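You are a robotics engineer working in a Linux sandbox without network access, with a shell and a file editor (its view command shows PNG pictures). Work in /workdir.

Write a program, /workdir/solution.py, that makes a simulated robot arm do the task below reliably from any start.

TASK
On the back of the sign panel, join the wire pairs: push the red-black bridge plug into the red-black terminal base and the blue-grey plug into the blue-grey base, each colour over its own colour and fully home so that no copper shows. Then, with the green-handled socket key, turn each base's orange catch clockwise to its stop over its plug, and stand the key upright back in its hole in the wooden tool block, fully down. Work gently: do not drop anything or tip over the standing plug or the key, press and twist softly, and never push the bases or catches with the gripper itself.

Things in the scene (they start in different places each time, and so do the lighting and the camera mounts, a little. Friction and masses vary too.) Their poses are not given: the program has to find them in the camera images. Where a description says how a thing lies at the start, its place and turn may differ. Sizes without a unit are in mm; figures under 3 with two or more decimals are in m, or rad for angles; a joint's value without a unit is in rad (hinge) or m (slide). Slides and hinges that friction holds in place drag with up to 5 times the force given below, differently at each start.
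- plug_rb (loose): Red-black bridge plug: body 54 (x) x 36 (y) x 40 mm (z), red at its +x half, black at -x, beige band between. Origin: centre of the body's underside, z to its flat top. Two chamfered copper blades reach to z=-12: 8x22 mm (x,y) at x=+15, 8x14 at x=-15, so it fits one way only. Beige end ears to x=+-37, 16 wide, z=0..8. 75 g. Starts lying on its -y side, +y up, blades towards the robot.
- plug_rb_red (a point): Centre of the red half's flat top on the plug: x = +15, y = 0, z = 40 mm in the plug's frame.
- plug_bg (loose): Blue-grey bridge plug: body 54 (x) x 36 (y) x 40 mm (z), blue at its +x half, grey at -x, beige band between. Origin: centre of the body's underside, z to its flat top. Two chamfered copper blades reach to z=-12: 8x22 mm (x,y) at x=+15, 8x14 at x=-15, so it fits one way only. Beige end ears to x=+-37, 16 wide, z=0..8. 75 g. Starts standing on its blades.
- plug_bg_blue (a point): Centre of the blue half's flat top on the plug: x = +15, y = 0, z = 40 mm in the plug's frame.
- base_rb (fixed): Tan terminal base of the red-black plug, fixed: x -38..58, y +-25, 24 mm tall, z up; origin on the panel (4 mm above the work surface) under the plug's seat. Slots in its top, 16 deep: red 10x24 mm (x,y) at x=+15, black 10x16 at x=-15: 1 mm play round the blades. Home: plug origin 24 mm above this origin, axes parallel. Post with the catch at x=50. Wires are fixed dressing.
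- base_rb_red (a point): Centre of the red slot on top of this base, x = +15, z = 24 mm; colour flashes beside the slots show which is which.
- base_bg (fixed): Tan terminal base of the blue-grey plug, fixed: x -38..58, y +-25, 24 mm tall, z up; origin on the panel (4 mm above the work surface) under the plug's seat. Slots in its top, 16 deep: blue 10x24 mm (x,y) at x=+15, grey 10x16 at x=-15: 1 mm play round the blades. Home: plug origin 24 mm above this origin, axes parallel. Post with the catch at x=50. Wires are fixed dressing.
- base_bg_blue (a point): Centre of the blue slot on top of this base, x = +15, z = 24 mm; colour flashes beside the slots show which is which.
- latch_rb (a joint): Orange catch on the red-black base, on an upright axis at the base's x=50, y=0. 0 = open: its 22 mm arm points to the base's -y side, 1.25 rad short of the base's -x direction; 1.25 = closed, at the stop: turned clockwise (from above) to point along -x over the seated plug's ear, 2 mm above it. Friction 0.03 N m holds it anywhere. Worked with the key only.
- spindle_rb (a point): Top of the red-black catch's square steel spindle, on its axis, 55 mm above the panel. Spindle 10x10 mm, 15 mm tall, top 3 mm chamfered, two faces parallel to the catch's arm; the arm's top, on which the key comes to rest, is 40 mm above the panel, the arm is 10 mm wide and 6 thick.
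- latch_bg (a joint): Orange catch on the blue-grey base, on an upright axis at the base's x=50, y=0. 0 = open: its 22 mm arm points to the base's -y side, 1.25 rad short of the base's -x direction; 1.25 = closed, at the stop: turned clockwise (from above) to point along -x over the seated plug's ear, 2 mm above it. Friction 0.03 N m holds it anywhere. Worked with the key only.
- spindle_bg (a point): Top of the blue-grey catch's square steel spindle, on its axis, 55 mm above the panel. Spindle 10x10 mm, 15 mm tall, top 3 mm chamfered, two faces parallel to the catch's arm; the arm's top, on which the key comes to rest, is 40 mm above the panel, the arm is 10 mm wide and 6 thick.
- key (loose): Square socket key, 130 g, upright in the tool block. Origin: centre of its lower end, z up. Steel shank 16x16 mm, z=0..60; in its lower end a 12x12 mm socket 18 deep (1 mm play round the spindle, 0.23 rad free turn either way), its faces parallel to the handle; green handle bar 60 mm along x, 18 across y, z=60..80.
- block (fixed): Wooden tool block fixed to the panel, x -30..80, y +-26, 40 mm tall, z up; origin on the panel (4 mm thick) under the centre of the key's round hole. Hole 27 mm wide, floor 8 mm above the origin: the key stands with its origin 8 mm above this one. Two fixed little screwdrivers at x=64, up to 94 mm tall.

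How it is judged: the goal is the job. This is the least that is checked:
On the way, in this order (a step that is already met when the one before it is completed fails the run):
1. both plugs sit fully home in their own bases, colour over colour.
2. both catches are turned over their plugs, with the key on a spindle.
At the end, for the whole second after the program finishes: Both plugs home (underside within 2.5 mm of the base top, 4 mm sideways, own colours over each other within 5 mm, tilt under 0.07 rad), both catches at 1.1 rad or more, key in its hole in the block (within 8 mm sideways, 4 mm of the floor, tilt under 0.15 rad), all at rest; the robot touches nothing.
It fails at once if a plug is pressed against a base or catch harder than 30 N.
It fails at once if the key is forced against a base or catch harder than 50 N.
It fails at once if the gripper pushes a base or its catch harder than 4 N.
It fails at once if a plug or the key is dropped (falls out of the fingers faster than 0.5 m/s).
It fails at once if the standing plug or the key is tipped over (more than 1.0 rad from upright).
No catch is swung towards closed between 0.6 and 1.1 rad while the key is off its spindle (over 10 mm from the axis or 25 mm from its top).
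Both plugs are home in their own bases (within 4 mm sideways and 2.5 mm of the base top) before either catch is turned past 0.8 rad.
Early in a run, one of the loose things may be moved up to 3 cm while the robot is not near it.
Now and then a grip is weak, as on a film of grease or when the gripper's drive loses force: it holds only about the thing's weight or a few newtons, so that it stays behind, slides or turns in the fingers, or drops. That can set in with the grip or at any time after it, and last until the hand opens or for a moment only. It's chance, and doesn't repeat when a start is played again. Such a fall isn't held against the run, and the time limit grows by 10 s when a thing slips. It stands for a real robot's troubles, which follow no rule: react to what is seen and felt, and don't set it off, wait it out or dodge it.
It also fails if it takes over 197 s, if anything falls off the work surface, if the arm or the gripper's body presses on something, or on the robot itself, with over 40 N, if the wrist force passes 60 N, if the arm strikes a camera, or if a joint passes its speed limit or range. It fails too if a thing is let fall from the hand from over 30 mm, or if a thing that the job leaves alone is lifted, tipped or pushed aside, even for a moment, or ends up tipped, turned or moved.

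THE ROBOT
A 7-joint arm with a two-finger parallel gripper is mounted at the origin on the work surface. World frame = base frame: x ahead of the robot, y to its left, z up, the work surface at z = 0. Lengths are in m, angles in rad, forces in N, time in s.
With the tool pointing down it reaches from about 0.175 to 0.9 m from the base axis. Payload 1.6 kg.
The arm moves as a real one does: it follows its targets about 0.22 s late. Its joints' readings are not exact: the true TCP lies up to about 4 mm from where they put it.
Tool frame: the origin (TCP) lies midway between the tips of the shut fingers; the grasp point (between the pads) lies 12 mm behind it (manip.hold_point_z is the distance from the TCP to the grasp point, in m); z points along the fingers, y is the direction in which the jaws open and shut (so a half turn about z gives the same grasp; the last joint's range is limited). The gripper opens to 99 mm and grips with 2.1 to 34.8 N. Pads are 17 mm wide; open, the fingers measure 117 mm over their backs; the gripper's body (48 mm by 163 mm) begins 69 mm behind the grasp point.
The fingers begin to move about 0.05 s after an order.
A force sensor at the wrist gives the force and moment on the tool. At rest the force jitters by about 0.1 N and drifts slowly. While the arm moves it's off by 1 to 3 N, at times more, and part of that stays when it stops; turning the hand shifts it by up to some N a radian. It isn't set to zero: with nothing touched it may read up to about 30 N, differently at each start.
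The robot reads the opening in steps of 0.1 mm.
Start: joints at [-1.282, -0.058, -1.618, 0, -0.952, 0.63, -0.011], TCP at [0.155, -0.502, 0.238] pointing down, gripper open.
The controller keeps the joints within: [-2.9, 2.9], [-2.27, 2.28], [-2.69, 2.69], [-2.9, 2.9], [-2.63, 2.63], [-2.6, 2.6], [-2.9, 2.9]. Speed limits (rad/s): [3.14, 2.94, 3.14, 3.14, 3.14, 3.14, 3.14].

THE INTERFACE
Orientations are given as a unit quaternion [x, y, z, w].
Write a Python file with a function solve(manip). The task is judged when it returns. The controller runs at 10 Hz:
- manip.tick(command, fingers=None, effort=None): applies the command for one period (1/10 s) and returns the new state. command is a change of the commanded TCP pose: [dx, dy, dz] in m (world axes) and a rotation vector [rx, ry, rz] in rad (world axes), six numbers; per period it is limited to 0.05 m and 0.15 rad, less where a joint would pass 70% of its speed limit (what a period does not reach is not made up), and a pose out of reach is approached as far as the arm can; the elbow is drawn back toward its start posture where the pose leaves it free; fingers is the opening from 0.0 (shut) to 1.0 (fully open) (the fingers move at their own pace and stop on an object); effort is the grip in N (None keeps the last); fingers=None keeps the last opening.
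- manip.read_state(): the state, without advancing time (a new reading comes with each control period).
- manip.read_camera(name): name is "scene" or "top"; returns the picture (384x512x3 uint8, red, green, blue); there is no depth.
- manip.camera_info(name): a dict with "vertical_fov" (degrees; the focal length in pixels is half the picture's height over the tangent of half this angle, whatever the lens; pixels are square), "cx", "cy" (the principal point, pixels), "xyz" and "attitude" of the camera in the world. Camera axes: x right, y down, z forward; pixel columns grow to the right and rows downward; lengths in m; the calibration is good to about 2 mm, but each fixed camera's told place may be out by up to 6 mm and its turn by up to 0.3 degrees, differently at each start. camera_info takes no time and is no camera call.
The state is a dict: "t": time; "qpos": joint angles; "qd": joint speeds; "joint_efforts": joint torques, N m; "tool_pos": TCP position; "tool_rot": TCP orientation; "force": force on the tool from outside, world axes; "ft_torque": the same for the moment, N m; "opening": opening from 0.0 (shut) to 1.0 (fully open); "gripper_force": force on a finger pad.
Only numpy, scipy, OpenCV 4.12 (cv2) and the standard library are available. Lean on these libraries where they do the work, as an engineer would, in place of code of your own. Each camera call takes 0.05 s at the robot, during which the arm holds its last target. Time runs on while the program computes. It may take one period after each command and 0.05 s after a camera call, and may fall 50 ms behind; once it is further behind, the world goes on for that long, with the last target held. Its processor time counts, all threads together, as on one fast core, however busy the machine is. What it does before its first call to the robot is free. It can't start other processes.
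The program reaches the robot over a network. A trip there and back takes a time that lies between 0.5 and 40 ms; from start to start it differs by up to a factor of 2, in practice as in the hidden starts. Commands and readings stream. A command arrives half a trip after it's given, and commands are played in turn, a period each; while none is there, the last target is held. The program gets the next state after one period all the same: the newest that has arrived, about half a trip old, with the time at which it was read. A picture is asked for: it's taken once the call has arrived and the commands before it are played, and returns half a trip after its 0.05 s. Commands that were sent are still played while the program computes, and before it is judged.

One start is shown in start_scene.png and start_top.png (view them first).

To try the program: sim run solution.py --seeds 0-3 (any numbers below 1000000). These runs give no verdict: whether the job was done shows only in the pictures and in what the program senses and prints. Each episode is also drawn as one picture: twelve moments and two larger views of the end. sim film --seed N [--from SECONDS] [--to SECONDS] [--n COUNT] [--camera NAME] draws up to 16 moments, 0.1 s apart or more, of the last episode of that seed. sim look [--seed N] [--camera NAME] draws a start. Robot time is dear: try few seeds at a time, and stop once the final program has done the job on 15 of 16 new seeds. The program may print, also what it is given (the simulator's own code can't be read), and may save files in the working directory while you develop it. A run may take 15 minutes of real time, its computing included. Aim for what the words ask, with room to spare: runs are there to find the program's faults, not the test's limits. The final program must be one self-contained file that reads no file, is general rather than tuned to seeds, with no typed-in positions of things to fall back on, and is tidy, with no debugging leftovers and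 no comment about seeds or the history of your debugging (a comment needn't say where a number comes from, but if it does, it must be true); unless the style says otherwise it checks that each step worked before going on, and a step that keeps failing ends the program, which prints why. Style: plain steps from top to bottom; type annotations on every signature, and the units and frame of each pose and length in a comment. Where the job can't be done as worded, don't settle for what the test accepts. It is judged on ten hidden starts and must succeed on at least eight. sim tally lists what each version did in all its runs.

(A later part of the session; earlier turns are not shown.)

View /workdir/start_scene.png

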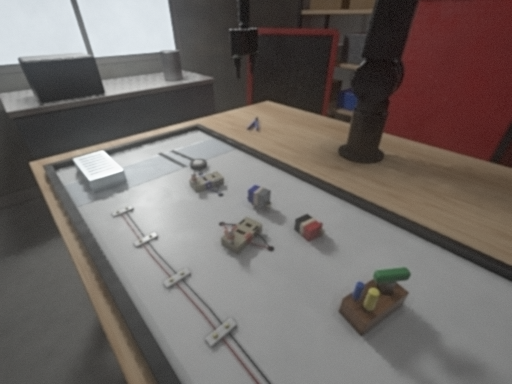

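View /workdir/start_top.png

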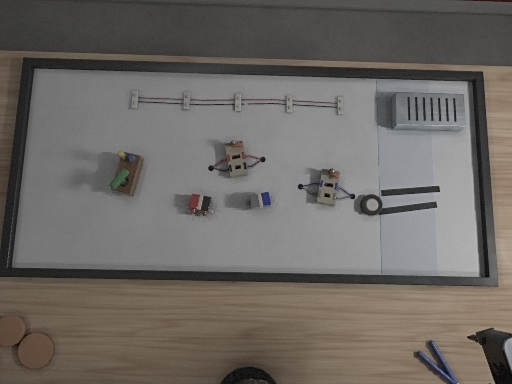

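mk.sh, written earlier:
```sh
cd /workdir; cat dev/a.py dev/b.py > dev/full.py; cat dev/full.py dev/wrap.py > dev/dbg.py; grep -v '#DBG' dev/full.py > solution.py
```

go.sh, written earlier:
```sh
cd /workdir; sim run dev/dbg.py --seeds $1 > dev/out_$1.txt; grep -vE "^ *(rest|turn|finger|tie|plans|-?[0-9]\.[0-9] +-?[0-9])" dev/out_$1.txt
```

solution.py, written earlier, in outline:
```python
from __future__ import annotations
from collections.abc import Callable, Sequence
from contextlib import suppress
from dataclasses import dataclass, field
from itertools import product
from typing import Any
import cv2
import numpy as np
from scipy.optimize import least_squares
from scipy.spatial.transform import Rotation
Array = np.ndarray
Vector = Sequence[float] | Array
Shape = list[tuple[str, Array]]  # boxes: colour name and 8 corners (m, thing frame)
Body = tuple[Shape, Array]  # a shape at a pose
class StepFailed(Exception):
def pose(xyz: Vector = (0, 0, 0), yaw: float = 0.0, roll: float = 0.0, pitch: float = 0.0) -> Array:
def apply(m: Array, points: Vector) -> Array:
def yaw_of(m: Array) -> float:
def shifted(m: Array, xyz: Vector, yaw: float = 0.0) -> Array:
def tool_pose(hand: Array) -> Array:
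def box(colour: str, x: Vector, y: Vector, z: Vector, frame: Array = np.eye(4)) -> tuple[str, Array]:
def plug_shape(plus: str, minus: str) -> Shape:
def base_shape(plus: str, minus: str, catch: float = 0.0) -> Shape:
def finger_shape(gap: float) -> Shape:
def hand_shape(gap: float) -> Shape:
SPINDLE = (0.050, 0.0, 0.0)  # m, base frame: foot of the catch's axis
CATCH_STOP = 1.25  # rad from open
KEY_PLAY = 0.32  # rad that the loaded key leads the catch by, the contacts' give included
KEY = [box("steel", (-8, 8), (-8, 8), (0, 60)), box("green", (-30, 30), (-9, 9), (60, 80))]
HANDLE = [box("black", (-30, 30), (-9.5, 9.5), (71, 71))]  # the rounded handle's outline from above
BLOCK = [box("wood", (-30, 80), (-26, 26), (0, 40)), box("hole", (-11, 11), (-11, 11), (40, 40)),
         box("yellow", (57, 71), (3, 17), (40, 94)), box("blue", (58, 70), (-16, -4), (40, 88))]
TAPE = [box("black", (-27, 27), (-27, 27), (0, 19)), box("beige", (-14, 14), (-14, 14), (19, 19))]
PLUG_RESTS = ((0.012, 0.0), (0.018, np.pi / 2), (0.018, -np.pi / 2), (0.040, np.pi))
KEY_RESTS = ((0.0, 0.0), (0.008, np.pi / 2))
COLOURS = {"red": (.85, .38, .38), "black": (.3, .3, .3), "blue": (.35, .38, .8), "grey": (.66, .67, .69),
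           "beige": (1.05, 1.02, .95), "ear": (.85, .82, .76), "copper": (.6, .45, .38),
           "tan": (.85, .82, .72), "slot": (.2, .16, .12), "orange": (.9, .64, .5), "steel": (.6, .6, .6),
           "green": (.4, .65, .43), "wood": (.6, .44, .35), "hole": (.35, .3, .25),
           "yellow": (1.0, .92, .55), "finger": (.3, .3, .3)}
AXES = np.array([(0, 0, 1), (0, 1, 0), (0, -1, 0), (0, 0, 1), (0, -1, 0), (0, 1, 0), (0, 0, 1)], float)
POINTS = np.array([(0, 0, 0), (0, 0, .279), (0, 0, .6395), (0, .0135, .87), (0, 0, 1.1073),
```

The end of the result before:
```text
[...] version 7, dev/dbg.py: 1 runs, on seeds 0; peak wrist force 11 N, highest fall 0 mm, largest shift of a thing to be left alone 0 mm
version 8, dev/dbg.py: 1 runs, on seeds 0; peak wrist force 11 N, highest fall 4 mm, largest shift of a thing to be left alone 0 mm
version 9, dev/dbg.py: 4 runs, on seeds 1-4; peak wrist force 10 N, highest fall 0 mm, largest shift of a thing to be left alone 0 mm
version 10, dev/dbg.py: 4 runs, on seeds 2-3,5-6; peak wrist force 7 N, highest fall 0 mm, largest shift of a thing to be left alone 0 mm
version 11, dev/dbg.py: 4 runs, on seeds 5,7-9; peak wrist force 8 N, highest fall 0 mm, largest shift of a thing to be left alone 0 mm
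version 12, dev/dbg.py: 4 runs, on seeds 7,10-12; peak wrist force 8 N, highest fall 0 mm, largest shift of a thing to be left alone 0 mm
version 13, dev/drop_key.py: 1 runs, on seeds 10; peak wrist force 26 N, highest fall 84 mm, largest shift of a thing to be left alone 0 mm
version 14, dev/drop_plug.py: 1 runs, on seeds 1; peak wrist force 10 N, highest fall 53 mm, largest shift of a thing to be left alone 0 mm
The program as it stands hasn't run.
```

```bash
cd /workdir; cat > dev/t11.py <<'E'
import sys;sys.path.insert(0,'.')
from solution import *
import pickle
log,pics,keep,ci=pickle.load(open(f'data/run_{sys.argv[1]}.pkl','rb'));C={k:Camera(**v) for k,v in keep['cams'].items()}
V={};o=[];raw={}
for n in C: raw[n]=[p[2] for p in pics if p[0]==n and p[1]['t']>float(sys.argv[2])][0];V[n]=View(C[n],level(raw[n]),np.zeros((384,512),np.uint8))
W=World([Pair('a',('blue','grey'),keep['bases'][0]),Pair('b',('red','black'),keep['bases'][1])],keep['panel'],keep['block']);locate_key(V['top'],V['scene'],W);print(W.key.round(3))
for n,c in C.items():
    p=c.project(apply(W.key,(0,0,.05))).astype(int);w=np.r_[p-40,80,80];z=np.uint8(np.clip(cv2.resize(crop(raw[n],w),None,fx=9,fy=9,interpolation=cv2.INTER_CUBIC)*1.3,0,255))
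    for q in facing(c,(KEY,W.key))[0]: cv2.polylines(z,[np.int32((c.project(apply(W.key,q))-w[:2]+.5)*9)],True,(255,255,0))
    o.append(z)
cv2.imwrite('dev/z.png',np.hstack(o)[...,::-1])
E
python3 dev/t11.py 125105 82; grep -A8 -m1 INJECT dev/out_dk.txt
```

View /workdir/dev/z.png

```text
[[-0.762 -0.    -0.648  0.735]
 [-0.648  0.     0.762  0.143]
 [-0.     1.    -0.     0.015]
 [ 0.     0.     0.     1.   ]]
    INJECT 81.3333 [0.58960457 0.28796578 0.18060052]
    The key: it slipped in the fingers. Looking again.
    key [ 0.0921 -0.1225 -0.    ] 0.536
    key [ 0.03    0.3929 -0.    ] 0.536
    key [ 0.0201 -0.0094 -0.    ] 0.536
      rest [0.    0.    1.    0.007] [0.6741 0.1852] 0.537 0.44 -0.26 False
      rest [0.    1.    0.    0.015] [0.6445 0.2496] 0.705 0.3 0.5 False
      rest [-0.     1.    -0.     0.015] [0.7352 0.1429] -2.437 0.5 0.67 False
    roll -0.0133 [ 0.69   0.196  0.017 -0.866  0.611] [ 0.692  0.196  0.077 -0.342 -0.96 ] 84.1333
```

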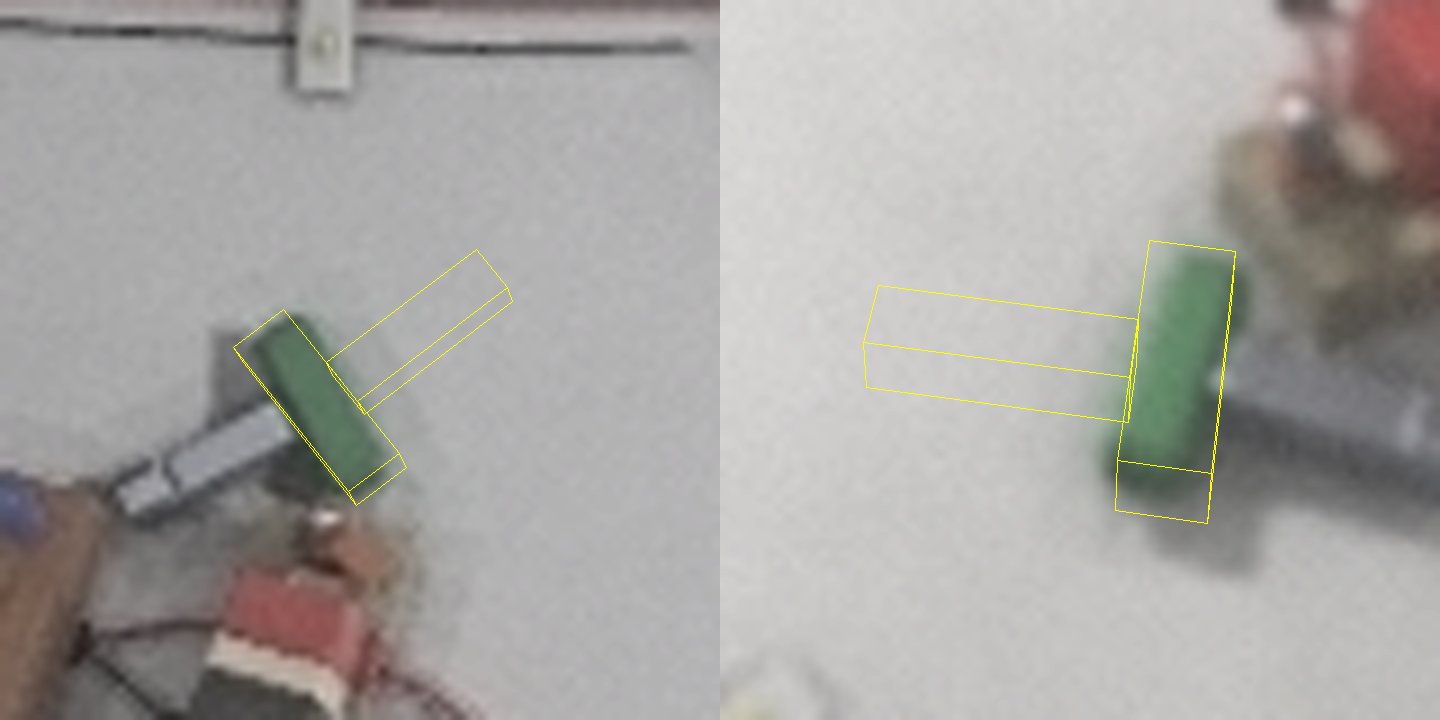

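```bash
cd /workdir && cat -n dev/a.py
```

```bash
cd /workdir && cat -n dev/b.py | sed -n 1,420p
```

```bash
cd /workdir && cat -n dev/b.py | sed -n '421,$p'
```

```bash
cd /workdir && cat dev/wrap.py dev/t11.py dev/go.sh dev/mk.sh dev/fin.py; diff dev/dbg.py dev/drop_key.py; diff dev/dbg.py dev/drop_plug.py; sim tally | tail -40
```

```text
     1	"""Seat both bridge plugs, close their catches with the socket key, and put the key back.
     2	
     3	Units are m, rad, N and s unless a comment says otherwise. "World" is the robot's base frame as its
     4	joint readings give it: the cameras and the panel's height are calibrated into that frame first.
     5	A pose is a 4x4 matrix, thing frame to world. A hand is [x, y, z, yaw, lean]: the TCP in the world,
     6	the turn about the vertical, and the tilt about the jaw axis (positive: the tips point along yaw).
     7	"""
     8	from __future__ import annotations
     9	
    10	from collections.abc import Callable, Sequence
    11	from contextlib import suppress
    12	from dataclasses import dataclass, field
    13	from itertools import product
    14	from typing import Any
    15	
    16	import cv2
    17	import numpy as np
    18	from scipy.optimize import least_squares
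    19	from scipy.spatial.transform import Rotation
    20	
    21	Array = np.ndarray
    22	Vector = Sequence[float] | Array
    23	Shape = list[tuple[str, Array]]  # boxes: colour name and 8 corners (m, thing frame)
    24	Body = tuple[Shape, Array]  # a shape at a pose
    25	
    26	
    27	class StepFailed(Exception):
    28	    """A step did not work; the message says why."""
    29	
    30	
    31	# ---------------------------------------------------------------- geometry and models
    32	
    33	
    34	def pose(xyz: Vector = (0, 0, 0), yaw: float = 0.0, roll: float = 0.0, pitch: float = 0.0) -> Array:
    35	    """Pose at xyz (m), turned (rad) by yaw about z, then about its own x, then about its own y."""
    36	    m = np.eye(4)
    37	    m[:3, :3] = Rotation.from_euler("ZXY", [yaw, roll, pitch]).as_matrix()
    38	    m[:3, 3] = xyz
    39	    return m
    40	
    41	
    42	def apply(m: Array, points: Vector) -> Array:
    43	    """Points (m) from the frame of pose m into its parent frame."""
    44	    return np.asarray(points) @ m[:3, :3].T + m[:3, 3]
    45	
    46	
    47	def yaw_of(m: Array) -> float:
    48	    """Direction of a pose's x axis seen from above (rad, world)."""
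    49	    return float(np.arctan2(m[1, 0], m[0, 0]))
    50	
    51	
    52	def shifted(m: Array, xyz: Vector, yaw: float = 0.0) -> Array:
    53	    """Pose m moved by xyz (m, world) and turned by yaw (rad) about the vertical through its origin."""
    54	    out = pose(yaw=yaw) @ m
    55	    out[:3, 3] = m[:3, 3] + xyz
    56	    return out
    57	
    58	
    59	def tool_pose(hand: Array) -> Array:
    60	    """Pose of the tool frame for a hand."""
    61	    return pose(hand[:3], yaw=hand[3], pitch=np.pi - hand[4])
    62	
    63	
    64	def box(colour: str, x: Vector, y: Vector, z: Vector, frame: Array = np.eye(4)) -> tuple[str, Array]:
    65	    """A box from its extents in mm within the given frame."""
    66	    return colour, apply(frame, np.array(list(product(x, y, z))) / 1000)
    67	
    68	
    69	def plug_shape(plus: str, minus: str) -> Shape:
    70	    return [box(plus, (5, 27), (-18, 18), (0, 40)), box(minus, (-27, -5), (-18, 18), (0, 40)),
    71	            box("beige", (-5, 5), (-18, 18), (0, 40)),
    72	            box("ear", (27, 37), (-8, 8), (0, 8)), box("ear", (-37, -27), (-8, 8), (0, 8)),
    73	            box("copper", (11, 19), (-11, 11), (-12, 0)), box("copper", (-19, -11), (-7, 7), (-12, 0))]
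    74	
    75	
    76	def base_shape(plus: str, minus: str, catch: float = 0.0) -> Shape:
    77	    """A terminal base with its catch at the given angle (rad from open)."""
    78	    arm = pose(SPINDLE, CATCH_STOP - catch)
    79	    flashes = [box(colour, x, y, (24, 24)) for colour, x in ((plus, (5, 25)), (minus, (-25, -5)))
    80	               for y in ((-23.5, -17), (17, 23.5))]
    81	    return [box("tan", (-38, 58), (-25, 25), (0, 24)), *flashes,
    82	            box("slot", (10, 20), (-12, 12), (24, 24)), box("slot", (-20, -10), (-8, 8), (24, 24)),
    83	            box("orange", (-22, 5), (-5, 5), (34, 40), arm), box("steel", (-5, 5), (-5, 5), (40, 55), arm)]
    84	
    85	
    86	def finger_shape(gap: float) -> Shape:
    87	    """The last 40 mm of both tapering fingers (tool frame) for an opening of gap (m)."""
    88	    inner = 500 * gap + 1  # mm
    89	    taper = ((-40, 7.0), (0, 4.5))  # mm: z, and the finger's thickness there
    90	    return [("finger", np.array([(x, side * (inner + back * thick), z) for x in (-8, 8)
    91	                                 for back in (0, 1)[::side] for z, thick in taper]) / 1000)
    92	            for side in (-1, 1)]
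    93	
    94	
    95	def hand_shape(gap: float) -> Shape:
    96	    """Bounds (tool frame) of the body, wrist, finger slides and fingers for an opening of gap (m)."""
    97	    half = 500 * gap  # mm
    98	    return [box("", (-24, 24), (-82, 82), (-160, -78)), box("", (-35, 35), (-35, 35), (-260, -160)),
    99	            box("", (-70, 70), (-70, 70), (-350, -260)),
   100	            box("", (-20, 20), (-half - 38, half + 38), (-78, -64)),
   101	            box("", (-9, 9), (half, half + 9), (-64, 0)), box("", (-9, 9), (-half - 9, -half), (-64, 0))]
   102	
   103	
   104	SPINDLE = (0.050, 0.0, 0.0)  # m, base frame: foot of the catch's axis
   105	CATCH_STOP = 1.25  # rad from open
   106	KEY_PLAY = 0.32  # rad that the loaded key leads the catch by, the contacts' give included
   107	KEY = [box("steel", (-8, 8), (-8, 8), (0, 60)), box("green", (-30, 30), (-9, 9), (60, 80))]
   108	HANDLE = [box("black", (-30, 30), (-9.5, 9.5), (71, 71))]  # the rounded handle's outline from above
   109	BLOCK = [box("wood", (-30, 80), (-26, 26), (0, 40)), box("hole", (-11, 11), (-11, 11), (40, 40)),
   110	         box("yellow", (57, 71), (3, 17), (40, 94)), box("blue", (58, 70), (-16, -4), (40, 88))]
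   111	TAPE = [box("black", (-27, 27), (-27, 27), (0, 19)), box("beige", (-14, 14), (-14, 14), (19, 19))]
   112	# Ways to rest on the panel: height of the origin above it (m), and roll about the thing's x (rad).
   113	PLUG_RESTS = ((0.012, 0.0), (0.018, np.pi / 2), (0.018, -np.pi / 2), (0.040, np.pi))
   114	KEY_RESTS = ((0.0, 0.0), (0.008, np.pi / 2))
   115	# Red, green and blue relative to the bare panel.
   116	COLOURS = {"red": (.85, .38, .38), "black": (.3, .3, .3), "blue": (.35, .38, .8), "grey": (.66, .67, .69),
   117	           "beige": (1.05, 1.02, .95), "ear": (.85, .82, .76), "copper": (.6, .45, .38),
   118	           "tan": (.85, .82, .72), "slot": (.2, .16, .12), "orange": (.9, .64, .5), "steel": (.6, .6, .6),
   119	           "green": (.4, .65, .43), "wood": (.6, .44, .35), "hole": (.35, .3, .25),
   120	           "yellow": (1.0, .92, .55), "finger": (.3, .3, .3)}
   121	
   122	# ---------------------------------------------------------------- arm kinematics
   123	
   124	# Joint axes, points on them and the TCP (m, world) with all joints at zero.
   125	AXES = np.array([(0, 0, 1), (0, 1, 0), (0, -1, 0), (0, 0, 1), (0, -1, 0), (0, 1, 0), (0, 0, 1)], float)
   126	POINTS = np.array([(0, 0, 0), (0, 0, .279), (0, 0, .6395), (0, .0135, .87), (0, 0, 1.1073),
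   127	                   (0, 0, 1.2396), (0, .0059, 1.37), (0, .0059, 1.5381)])
   128	JOINT_LIMITS = np.array([2.9, 2.27, 2.69, 2.9, 2.63, 2.6, 2.9])  # rad, either way
   129	
   130	
   131	def forward(q: Array) -> tuple[Array, Array, Array]:
   132	    """For joint angles q: POINTS (m, world), the joint axes and the tool's rotation matrix."""
   133	    rot, points, axes = np.eye(3), [POINTS[0]], []
   134	    for angle, axis, link in zip(q, AXES, np.diff(POINTS, axis=0)):
   135	        axes.append(rot @ axis)
   136	        rot = rot @ cv2.Rodrigues(axis * angle)[0]
   137	        points.append(points[-1] + rot @ link)
   138	    return np.array(points), np.array(axes), rot
   139	
   140	
   141	def inverse(hand: Array, rest: Array) -> Array:
   142	    """Joint angles for a hand, near the rest posture; NaN if it is out of reach."""
   143	    q, goal = rest.copy(), tool_pose(hand)
   144	    q[0] = np.arctan2(hand[1], hand[0])
   145	    q[6] = q[0] - hand[3]
   146	    for _ in range(25):
   147	        points, axes, rot = forward(q)
   148	        error = np.r_[goal[:3, 3] - points[-1], cv2.Rodrigues(goal[:3, :3] @ rot.T)[0].ravel()]
   149	        jacobian = np.hstack([np.cross(axes, points[-1] - points[:-1]), axes]).T
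   150	        pull = 0.5 * (rest - q) * (0, 1, 1, 1, 1, 1, 0)
   151	        step = pull + np.linalg.lstsq(jacobian, error - jacobian @ pull, rcond=1e-3)[0]
   152	        q += step * min(1.0, 0.5 / np.abs(step).max())
   153	        if np.abs(step).max() < 0.01:
   154	            return q
   155	    return q * np.nan
   156	
   157	
   158	# ---------------------------------------------------------------- drawing and fitting models
   159	
   160	FACES = np.array([[0, 1, 3, 2], [4, 6, 7, 5], [0, 4, 5, 1], [2, 3, 7, 6], [0, 2, 6, 4], [1, 5, 7, 3]])
   161	OPPONENT = np.float32([[.3, .59, .11], [.98, -.826, -.154], [-.33, -.649, .979]]).T  # RGB to brightness and two hues
   162	
   163	
   164	@dataclass
   165	class Camera:
   166	    focal: float  # px
   167	    centre: Array  # px
   168	    pos: Array  # m, world
   169	    rot: Array  # camera axes to world
   170	    blur: float  # px, the picture's softness
   171	
   172	    def project(self, points: Array) -> Array:
   173	        """Pixels of points (m, world)."""
   174	        local = (points - self.pos) @ self.rot
   175	        return local[..., :2] / local[..., 2:] * self.focal + self.centre
   176	
   177	    def on_plane(self, pixel: Vector, z: float) -> Array:
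   178	        """The point (m, world) at height z that a pixel shows."""
   179	        ray = self.rot @ np.r_[(pixel - self.centre) / self.focal, 1]
   180	        return self.pos + ray * (z - self.pos[2]) / ray[2]
   181	
   182	    def corrected(self, change: Array) -> Camera:
   183	        """This camera moved by change[:3] (m, world) and turned by change[3:] (rad, world)."""
   184	        return Camera(self.focal, self.centre, self.pos + change[:3],
   185	                      cv2.Rodrigues(change[3:])[0] @ self.rot, self.blur)
   186	
   187	    def window(self, points: Array, margin: int) -> Array:
   188	        """Picture window [column, row, width, height] (px) around points (m, world)."""
   189	        pixels = self.project(points.reshape(-1, 3))
   190	        low = np.clip(np.floor(pixels.min(0)) - margin, 0, (504, 376))
   191	        high = np.clip(np.ceil(pixels.max(0)) + margin + 1, low + 8, (512, 384))
   192	        return np.r_[low, high - low].astype(int)
   193	
   194	    def outline(self, points: Array) -> Array:
   195	        """Mask of the convex hull of points (m, world)."""
   196	        hull = cv2.convexHull(np.int32(self.project(points).round()))
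   197	        return cv2.fillConvexPoly(np.zeros((384, 512), np.uint8), hull, 1)
   198	
   199	
   200	@dataclass
   201	class View:
   202	    camera: Camera
   203	    image: Array  # RGB relative to the surroundings
   204	    hidden: Array  # mask of the pixels to ignore
   205	
   206	
   207	def crop(image: Array, window: Array) -> Array:
   208	    return image[window[1]:window[1] + window[3], window[0]:window[0] + window[2]]
   209	
   210	
   211	def level(image: Array) -> Array:
   212	    """Divide the lighting out of a picture, so that the bare panel is near 1."""
   213	    small = cv2.resize(image, None, fx=0.25, fy=0.25, interpolation=cv2.INTER_AREA)
   214	    light = cv2.resize(cv2.medianBlur(small, 15), image.shape[1::-1])
   215	    return np.float32(image) / np.maximum(light, 30)
   216	
   217	
   218	def facing(camera: Camera, body: Body) -> tuple[Array, list[str]]:
   219	    """The faces (m, thing frame) that look at the camera, back to front, and their colours."""
   220	    shape, at = body
   221	    eye = apply(np.linalg.inv(at), camera.pos)
   222	    corners = np.array([part for _, part in shape])
   223	    low, high = corners.min(1), corners.max(1)
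   224	    below = high[:, None] <= low + 1e-9
   225	    behind = ((below & (eye > high)[:, None]) | (below.transpose(1, 0, 2) & (eye < low)[:, None])).any(2)
   226	    behind &= ~behind.T
   227	    quads = corners[:, FACES]
   228	    normals = np.cross(quads[:, :, 1] - quads[:, :, 0], quads[:, :, 3] - quads[:, :, 0])
   229	    seen = ((eye - quads[:, :, 0]) * normals).sum(2) > 0
   230	    left, order = list(range(len(shape))), []
   231	    while left:
   232	        order.append(left.pop(np.argmin(behind[np.ix_(left, left)].sum(0))))
   233	    return quads[order][seen[order]], [shape[i][0] for i in order for _ in range(seen[i].sum())]
   234	
   235	
   236	def paint(camera: Camera, quads: Array, window: Array, fine: int) -> Array:
   237	    """Face numbers (0 for none) of quads (m, world) in a window, with fine x fine samples a pixel."""
   238	    labels = np.zeros((window[3] * fine, window[2] * fine), np.uint8)
   239	    pixels = (camera.project(quads) - window[:2] + 0.5) * fine - 0.5
   240	    for number, polygon in enumerate(np.int32((pixels * 16).round()), 1):
   241	        cv2.fillConvexPoly(labels, polygon, number, shift=4)
   242	    return labels
   243	
   244	
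   245	def tint(labels: Array, colours: Array, window: Array) -> Array:
   246	    """The picture of painted faces; colours are differences from the background."""
   247	    table = np.float32(np.vstack([np.zeros(3), colours]))
   248	    return cv2.resize(table.take(labels, axis=0), tuple(window[2:]), interpolation=cv2.INTER_AREA)
   249	
   250	
   251	def usual_colours(quads: Array, names: list[str]) -> Array:
   252	    """Expected opponent colours of faces (m, world) less the panel's; upright faces are darker."""
   253	    shade = np.where(np.ptp(quads[..., 2], axis=1) < 0.004, 1.0, 0.7)
   254	    return (np.array([COLOURS[name] for name in names]) * shade[:, None] - 1) @ OPPONENT
   255	
   256	
   257	def edges(image: Array, blur: float) -> Array:
   258	    """Band-pass filter that removes shading; one row a pixel."""
   259	    fine, coarse = (cv2.GaussianBlur(image, (0, 0), np.hypot(sigma, blur)) for sigma in (0.7, 2.0))
   260	    return (fine - coarse).reshape(image.shape[0] * image.shape[1], -1)
   261	
   262	
   263	def match(view: View, body: Body, reach: int) -> tuple[float, Array]:
   264	    """Slide a drawing of the body up to reach px; return the best correlation and its shift (px)."""
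   265	    quads, names = facing(view.camera, body)
   266	    quads = apply(body[1], quads)
   267	    window, search = view.camera.window(quads, 3), view.camera.window(quads, 3 + reach)
   268	    labels = paint(view.camera, quads, window, 2)
   269	    mask = cv2.dilate(np.uint8(labels[::2, ::2] > 0), np.ones((3, 3)))
   270	    drawing = cv2.GaussianBlur(tint(labels, usual_colours(quads, names), window), (0, 0), view.camera.blur + 0.3)
   271	    seen, drawing = crop(view.image, search) @ OPPONENT, drawing
   272	    for image in (seen, drawing):
   273	        image[..., 0] -= cv2.GaussianBlur(image[..., 0], (0, 0), 3)  # soft shadows do not count
   274	    scores = cv2.matchTemplate(seen, drawing, cv2.TM_CCOEFF_NORMED, mask=mask)
   275	    _, best, _, corner = cv2.minMaxLoc(np.nan_to_num(scores, posinf=0))
   276	    return best, search[:2] + corner - window[:2]
   277	
   278	
   279	def fit(view: View, shape: Shape, place: Callable[[Array], Array], steps: Vector,
   280	        under: Body | None = None) -> tuple[Array, float]:
   281	    """Fit the pose place(x) of a shape to the picture's edges, to a fraction of a pixel.
   282	
   283	    steps are small changes of x, which starts at zero; under is a fixed body behind the shape. The
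   284	    faces' colours are fitted too. Returns x and the share of the edges that the model explains.
   285	    """
   286	    camera, x, fine = view.camera, np.zeros(len(steps)), 6
   287	    quads, names = facing(camera, (shape, place(x)))
   288	    backdrop, backdrop_names = np.zeros((0, 4, 3)), []
   289	    if under is not None:
   290	        backdrop, backdrop_names = facing(camera, under)
   291	        backdrop = apply(under[1], backdrop)
   292	    window = camera.window(apply(place(x), quads), 6)
   293	
   294	    def draw(at: Array) -> Array:
   295	        return paint(camera, np.concatenate([backdrop, apply(place(at), quads)]), window, fine)
   296	
   297	    usual = usual_colours(np.concatenate([backdrop, apply(place(x), quads)]), backdrop_names + names)
   298	    count = len(usual)
   299	    groups = np.ones((count, 1)) if set(names) == {"finger"} else np.eye(count)  # faces sharing a colour
   300	    usual, ridge = usual[:groups.shape[1]], 0.02 * np.eye(groups.shape[1])
   301	    seen = edges(crop(view.image, window) @ OPPONENT, 0)
   302	    blurs = (camera.blur, np.hypot(camera.blur, 2.0), np.hypot(camera.blur, 1.4))  # hues are softer
   303	    pixel = np.arange(len(seen)).reshape(window[3], window[2]).repeat(fine, 0).repeat(fine, 1)
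   304	    weights = 1.0
   305	    for _ in range(12):
   306	        cover = np.bincount((pixel * (count + 1) + draw(x)).ravel(), minlength=len(seen) * (count + 1))
   307	        cover = np.float32(cover.reshape(window[3], window[2], -1)[..., 1:] / fine ** 2)
   308	        near = cv2.dilate(np.uint8(cover[..., len(backdrop):].any(2)), np.ones((5, 5)))
   309	        near = (near * (1 - crop(view.hidden, window))).ravel()
   310	        bases = [edges(cover, blur) @ groups for blur in blurs]
   311	        solvers = [np.linalg.solve((b.T * near * weights) @ b + ridge, b.T * near * weights) for b in bases]
   312	        colours = usual + np.stack([solvers[c] @ (seen[:, c] - bases[c] @ usual[:, c]) for c in range(3)], 1)
   313	        misfit = seen - np.stack([bases[c] @ colours[:, c] for c in range(3)], 1)
   314	        slopes = np.stack([tint(draw(x + d), groups @ colours, window) - tint(draw(x - d), groups @ colours, window)
   315	                           for d in np.diag(steps)], 2) / 2
   316	        slopes = [edges(slopes[..., c], blurs[c]) for c in range(3)]
   317	        slopes = np.vstack([s - b @ (solver @ s) for s, b, solver in zip(slopes, bases, solvers)])
   318	        weighted = slopes.T * np.tile(near * weights, 3)
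   319	        change = np.linalg.solve(weighted @ slopes + 1e-3 * np.eye(len(x)), weighted @ misfit.T.ravel())
   320	        x += np.clip(change, -2, 2) * steps
   321	        settled = np.ndim(weights) > 0 and np.abs(change).max() < 0.05
   322	        weights = 1 / (1 + (misfit ** 2).sum(1) / 0.05 ** 2)
   323	        if settled:
   324	            break
   325	    return x, 1 - (near @ (misfit ** 2).sum(1) + 1e-6) / (near @ (seen ** 2).sum(1) + 1e-6)
   326	
   327	
   328	def fit_level(view: View, body: Body, under: Body | None = None) -> tuple[Array, float]:
   329	    """Refine a body's x, y and yaw at its given height; return its pose and the fit's quality."""
   330	    def place(x: Array) -> Array:
   331	        return shifted(body[1], (x[0], x[1], 0), x[2])
   332	
   333	    x, quality = fit(view, body[0], place, (0.001, 0.001, 0.03), under)
   334	    return place(x), quality
   335	
   336	
   337	def spots(view: View, colour: str, size: int, count: int) -> list[Array]:
   338	    """Pixels of the best patches of a colour, about size px wide, within the arm's work area."""
   339	    def hue(rgb: Array) -> Array:
   340	        return rgb / (rgb.sum(-1, keepdims=True) + 0.1)
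   341	
   342	    wanted = np.float32(COLOURS[colour])
   343	    if colour == "black":
   344	        likeness = 1 - view.image.mean(2)
   345	    else:
   346	        distance = np.linalg.norm(hue(view.image) - hue(wanted), axis=2)
   347	        likeness = np.clip(1.3 - 1.3 * distance / np.linalg.norm(hue(wanted) - hue(np.ones(3))), 0, 1)
   348	    area = view.camera.outline(np.array(list(product((0.35, 0.76), (-0.52, 0.52), (0.03,)))))
   349	    scores = cv2.blur(np.float32(likeness), (size, size)) * area * (1 - view.hidden)
   350	    found = []
   351	    for _ in range(count):
   352	        found.append(np.array(cv2.minMaxLoc(scores)[3]))
   353	        cv2.circle(scores, found[-1].tolist(), 2 * size, 0, -1)
   354	    return found
   355	
   356	
   357	def scan(view: View, shape: Shape, colour: str, pixel: Array, rest: Array, reach: int, turns: int) -> tuple[float, Array]:
   358	    """Best (correlation, pose) over all yaws of the pose rest, its coloured part near a pixel."""
   359	    part = next(corners for name, corners in shape if name == colour).mean(0)
   360	    tries = []
   361	    for yaw in np.arange(turns) * 2 * np.pi / turns:
   362	        at = shifted(rest, (0, 0, 0), yaw)
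   363	        centre = apply(at, part)
   364	        start = shifted(at, view.camera.on_plane(pixel, centre[2]) - centre)
   365	        score, shift = match(view, (shape, start), reach)
   366	        tries.append((score, shifted(at, view.camera.on_plane(pixel + shift, centre[2]) - centre)))
   367	    return max(tries, key=lambda entry: entry[0])
   368	
   369	
   370	def find(view: View, shape: Shape, colour: str, rest: Array, size: int, count: int,
   371	         turns: int = 24) -> list[tuple[float, Array, Array]]:
   372	    """(correlation, pixel, rough pose) of a shape at each likely patch of its colour, the best first."""
   373	    found = []
   374	    for pixel in spots(view, colour, size, count):
   375	        score, at = scan(view, shape, colour, pixel, rest, size + 2, turns)
   376	        found.append((score, pixel, at))
   377	    return sorted(found, key=lambda entry: -entry[0])
   378	
   379	
   380	def flash_redness(view: View, base: Array) -> float:
   381	    """Red less blue over the colour flashes and the wires at the +x slot of a base."""
   382	    points = apply(base, [(x, y, 0.024) for x in (0.010, 0.015, 0.020) for y in (-0.023, -0.02, 0.02, 0.023)])
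   383	    columns, rows = view.camera.project(points).round().astype(int).T
   384	    return float((view.image[rows, columns, 0] - view.image[rows, columns, 2]).mean())
```

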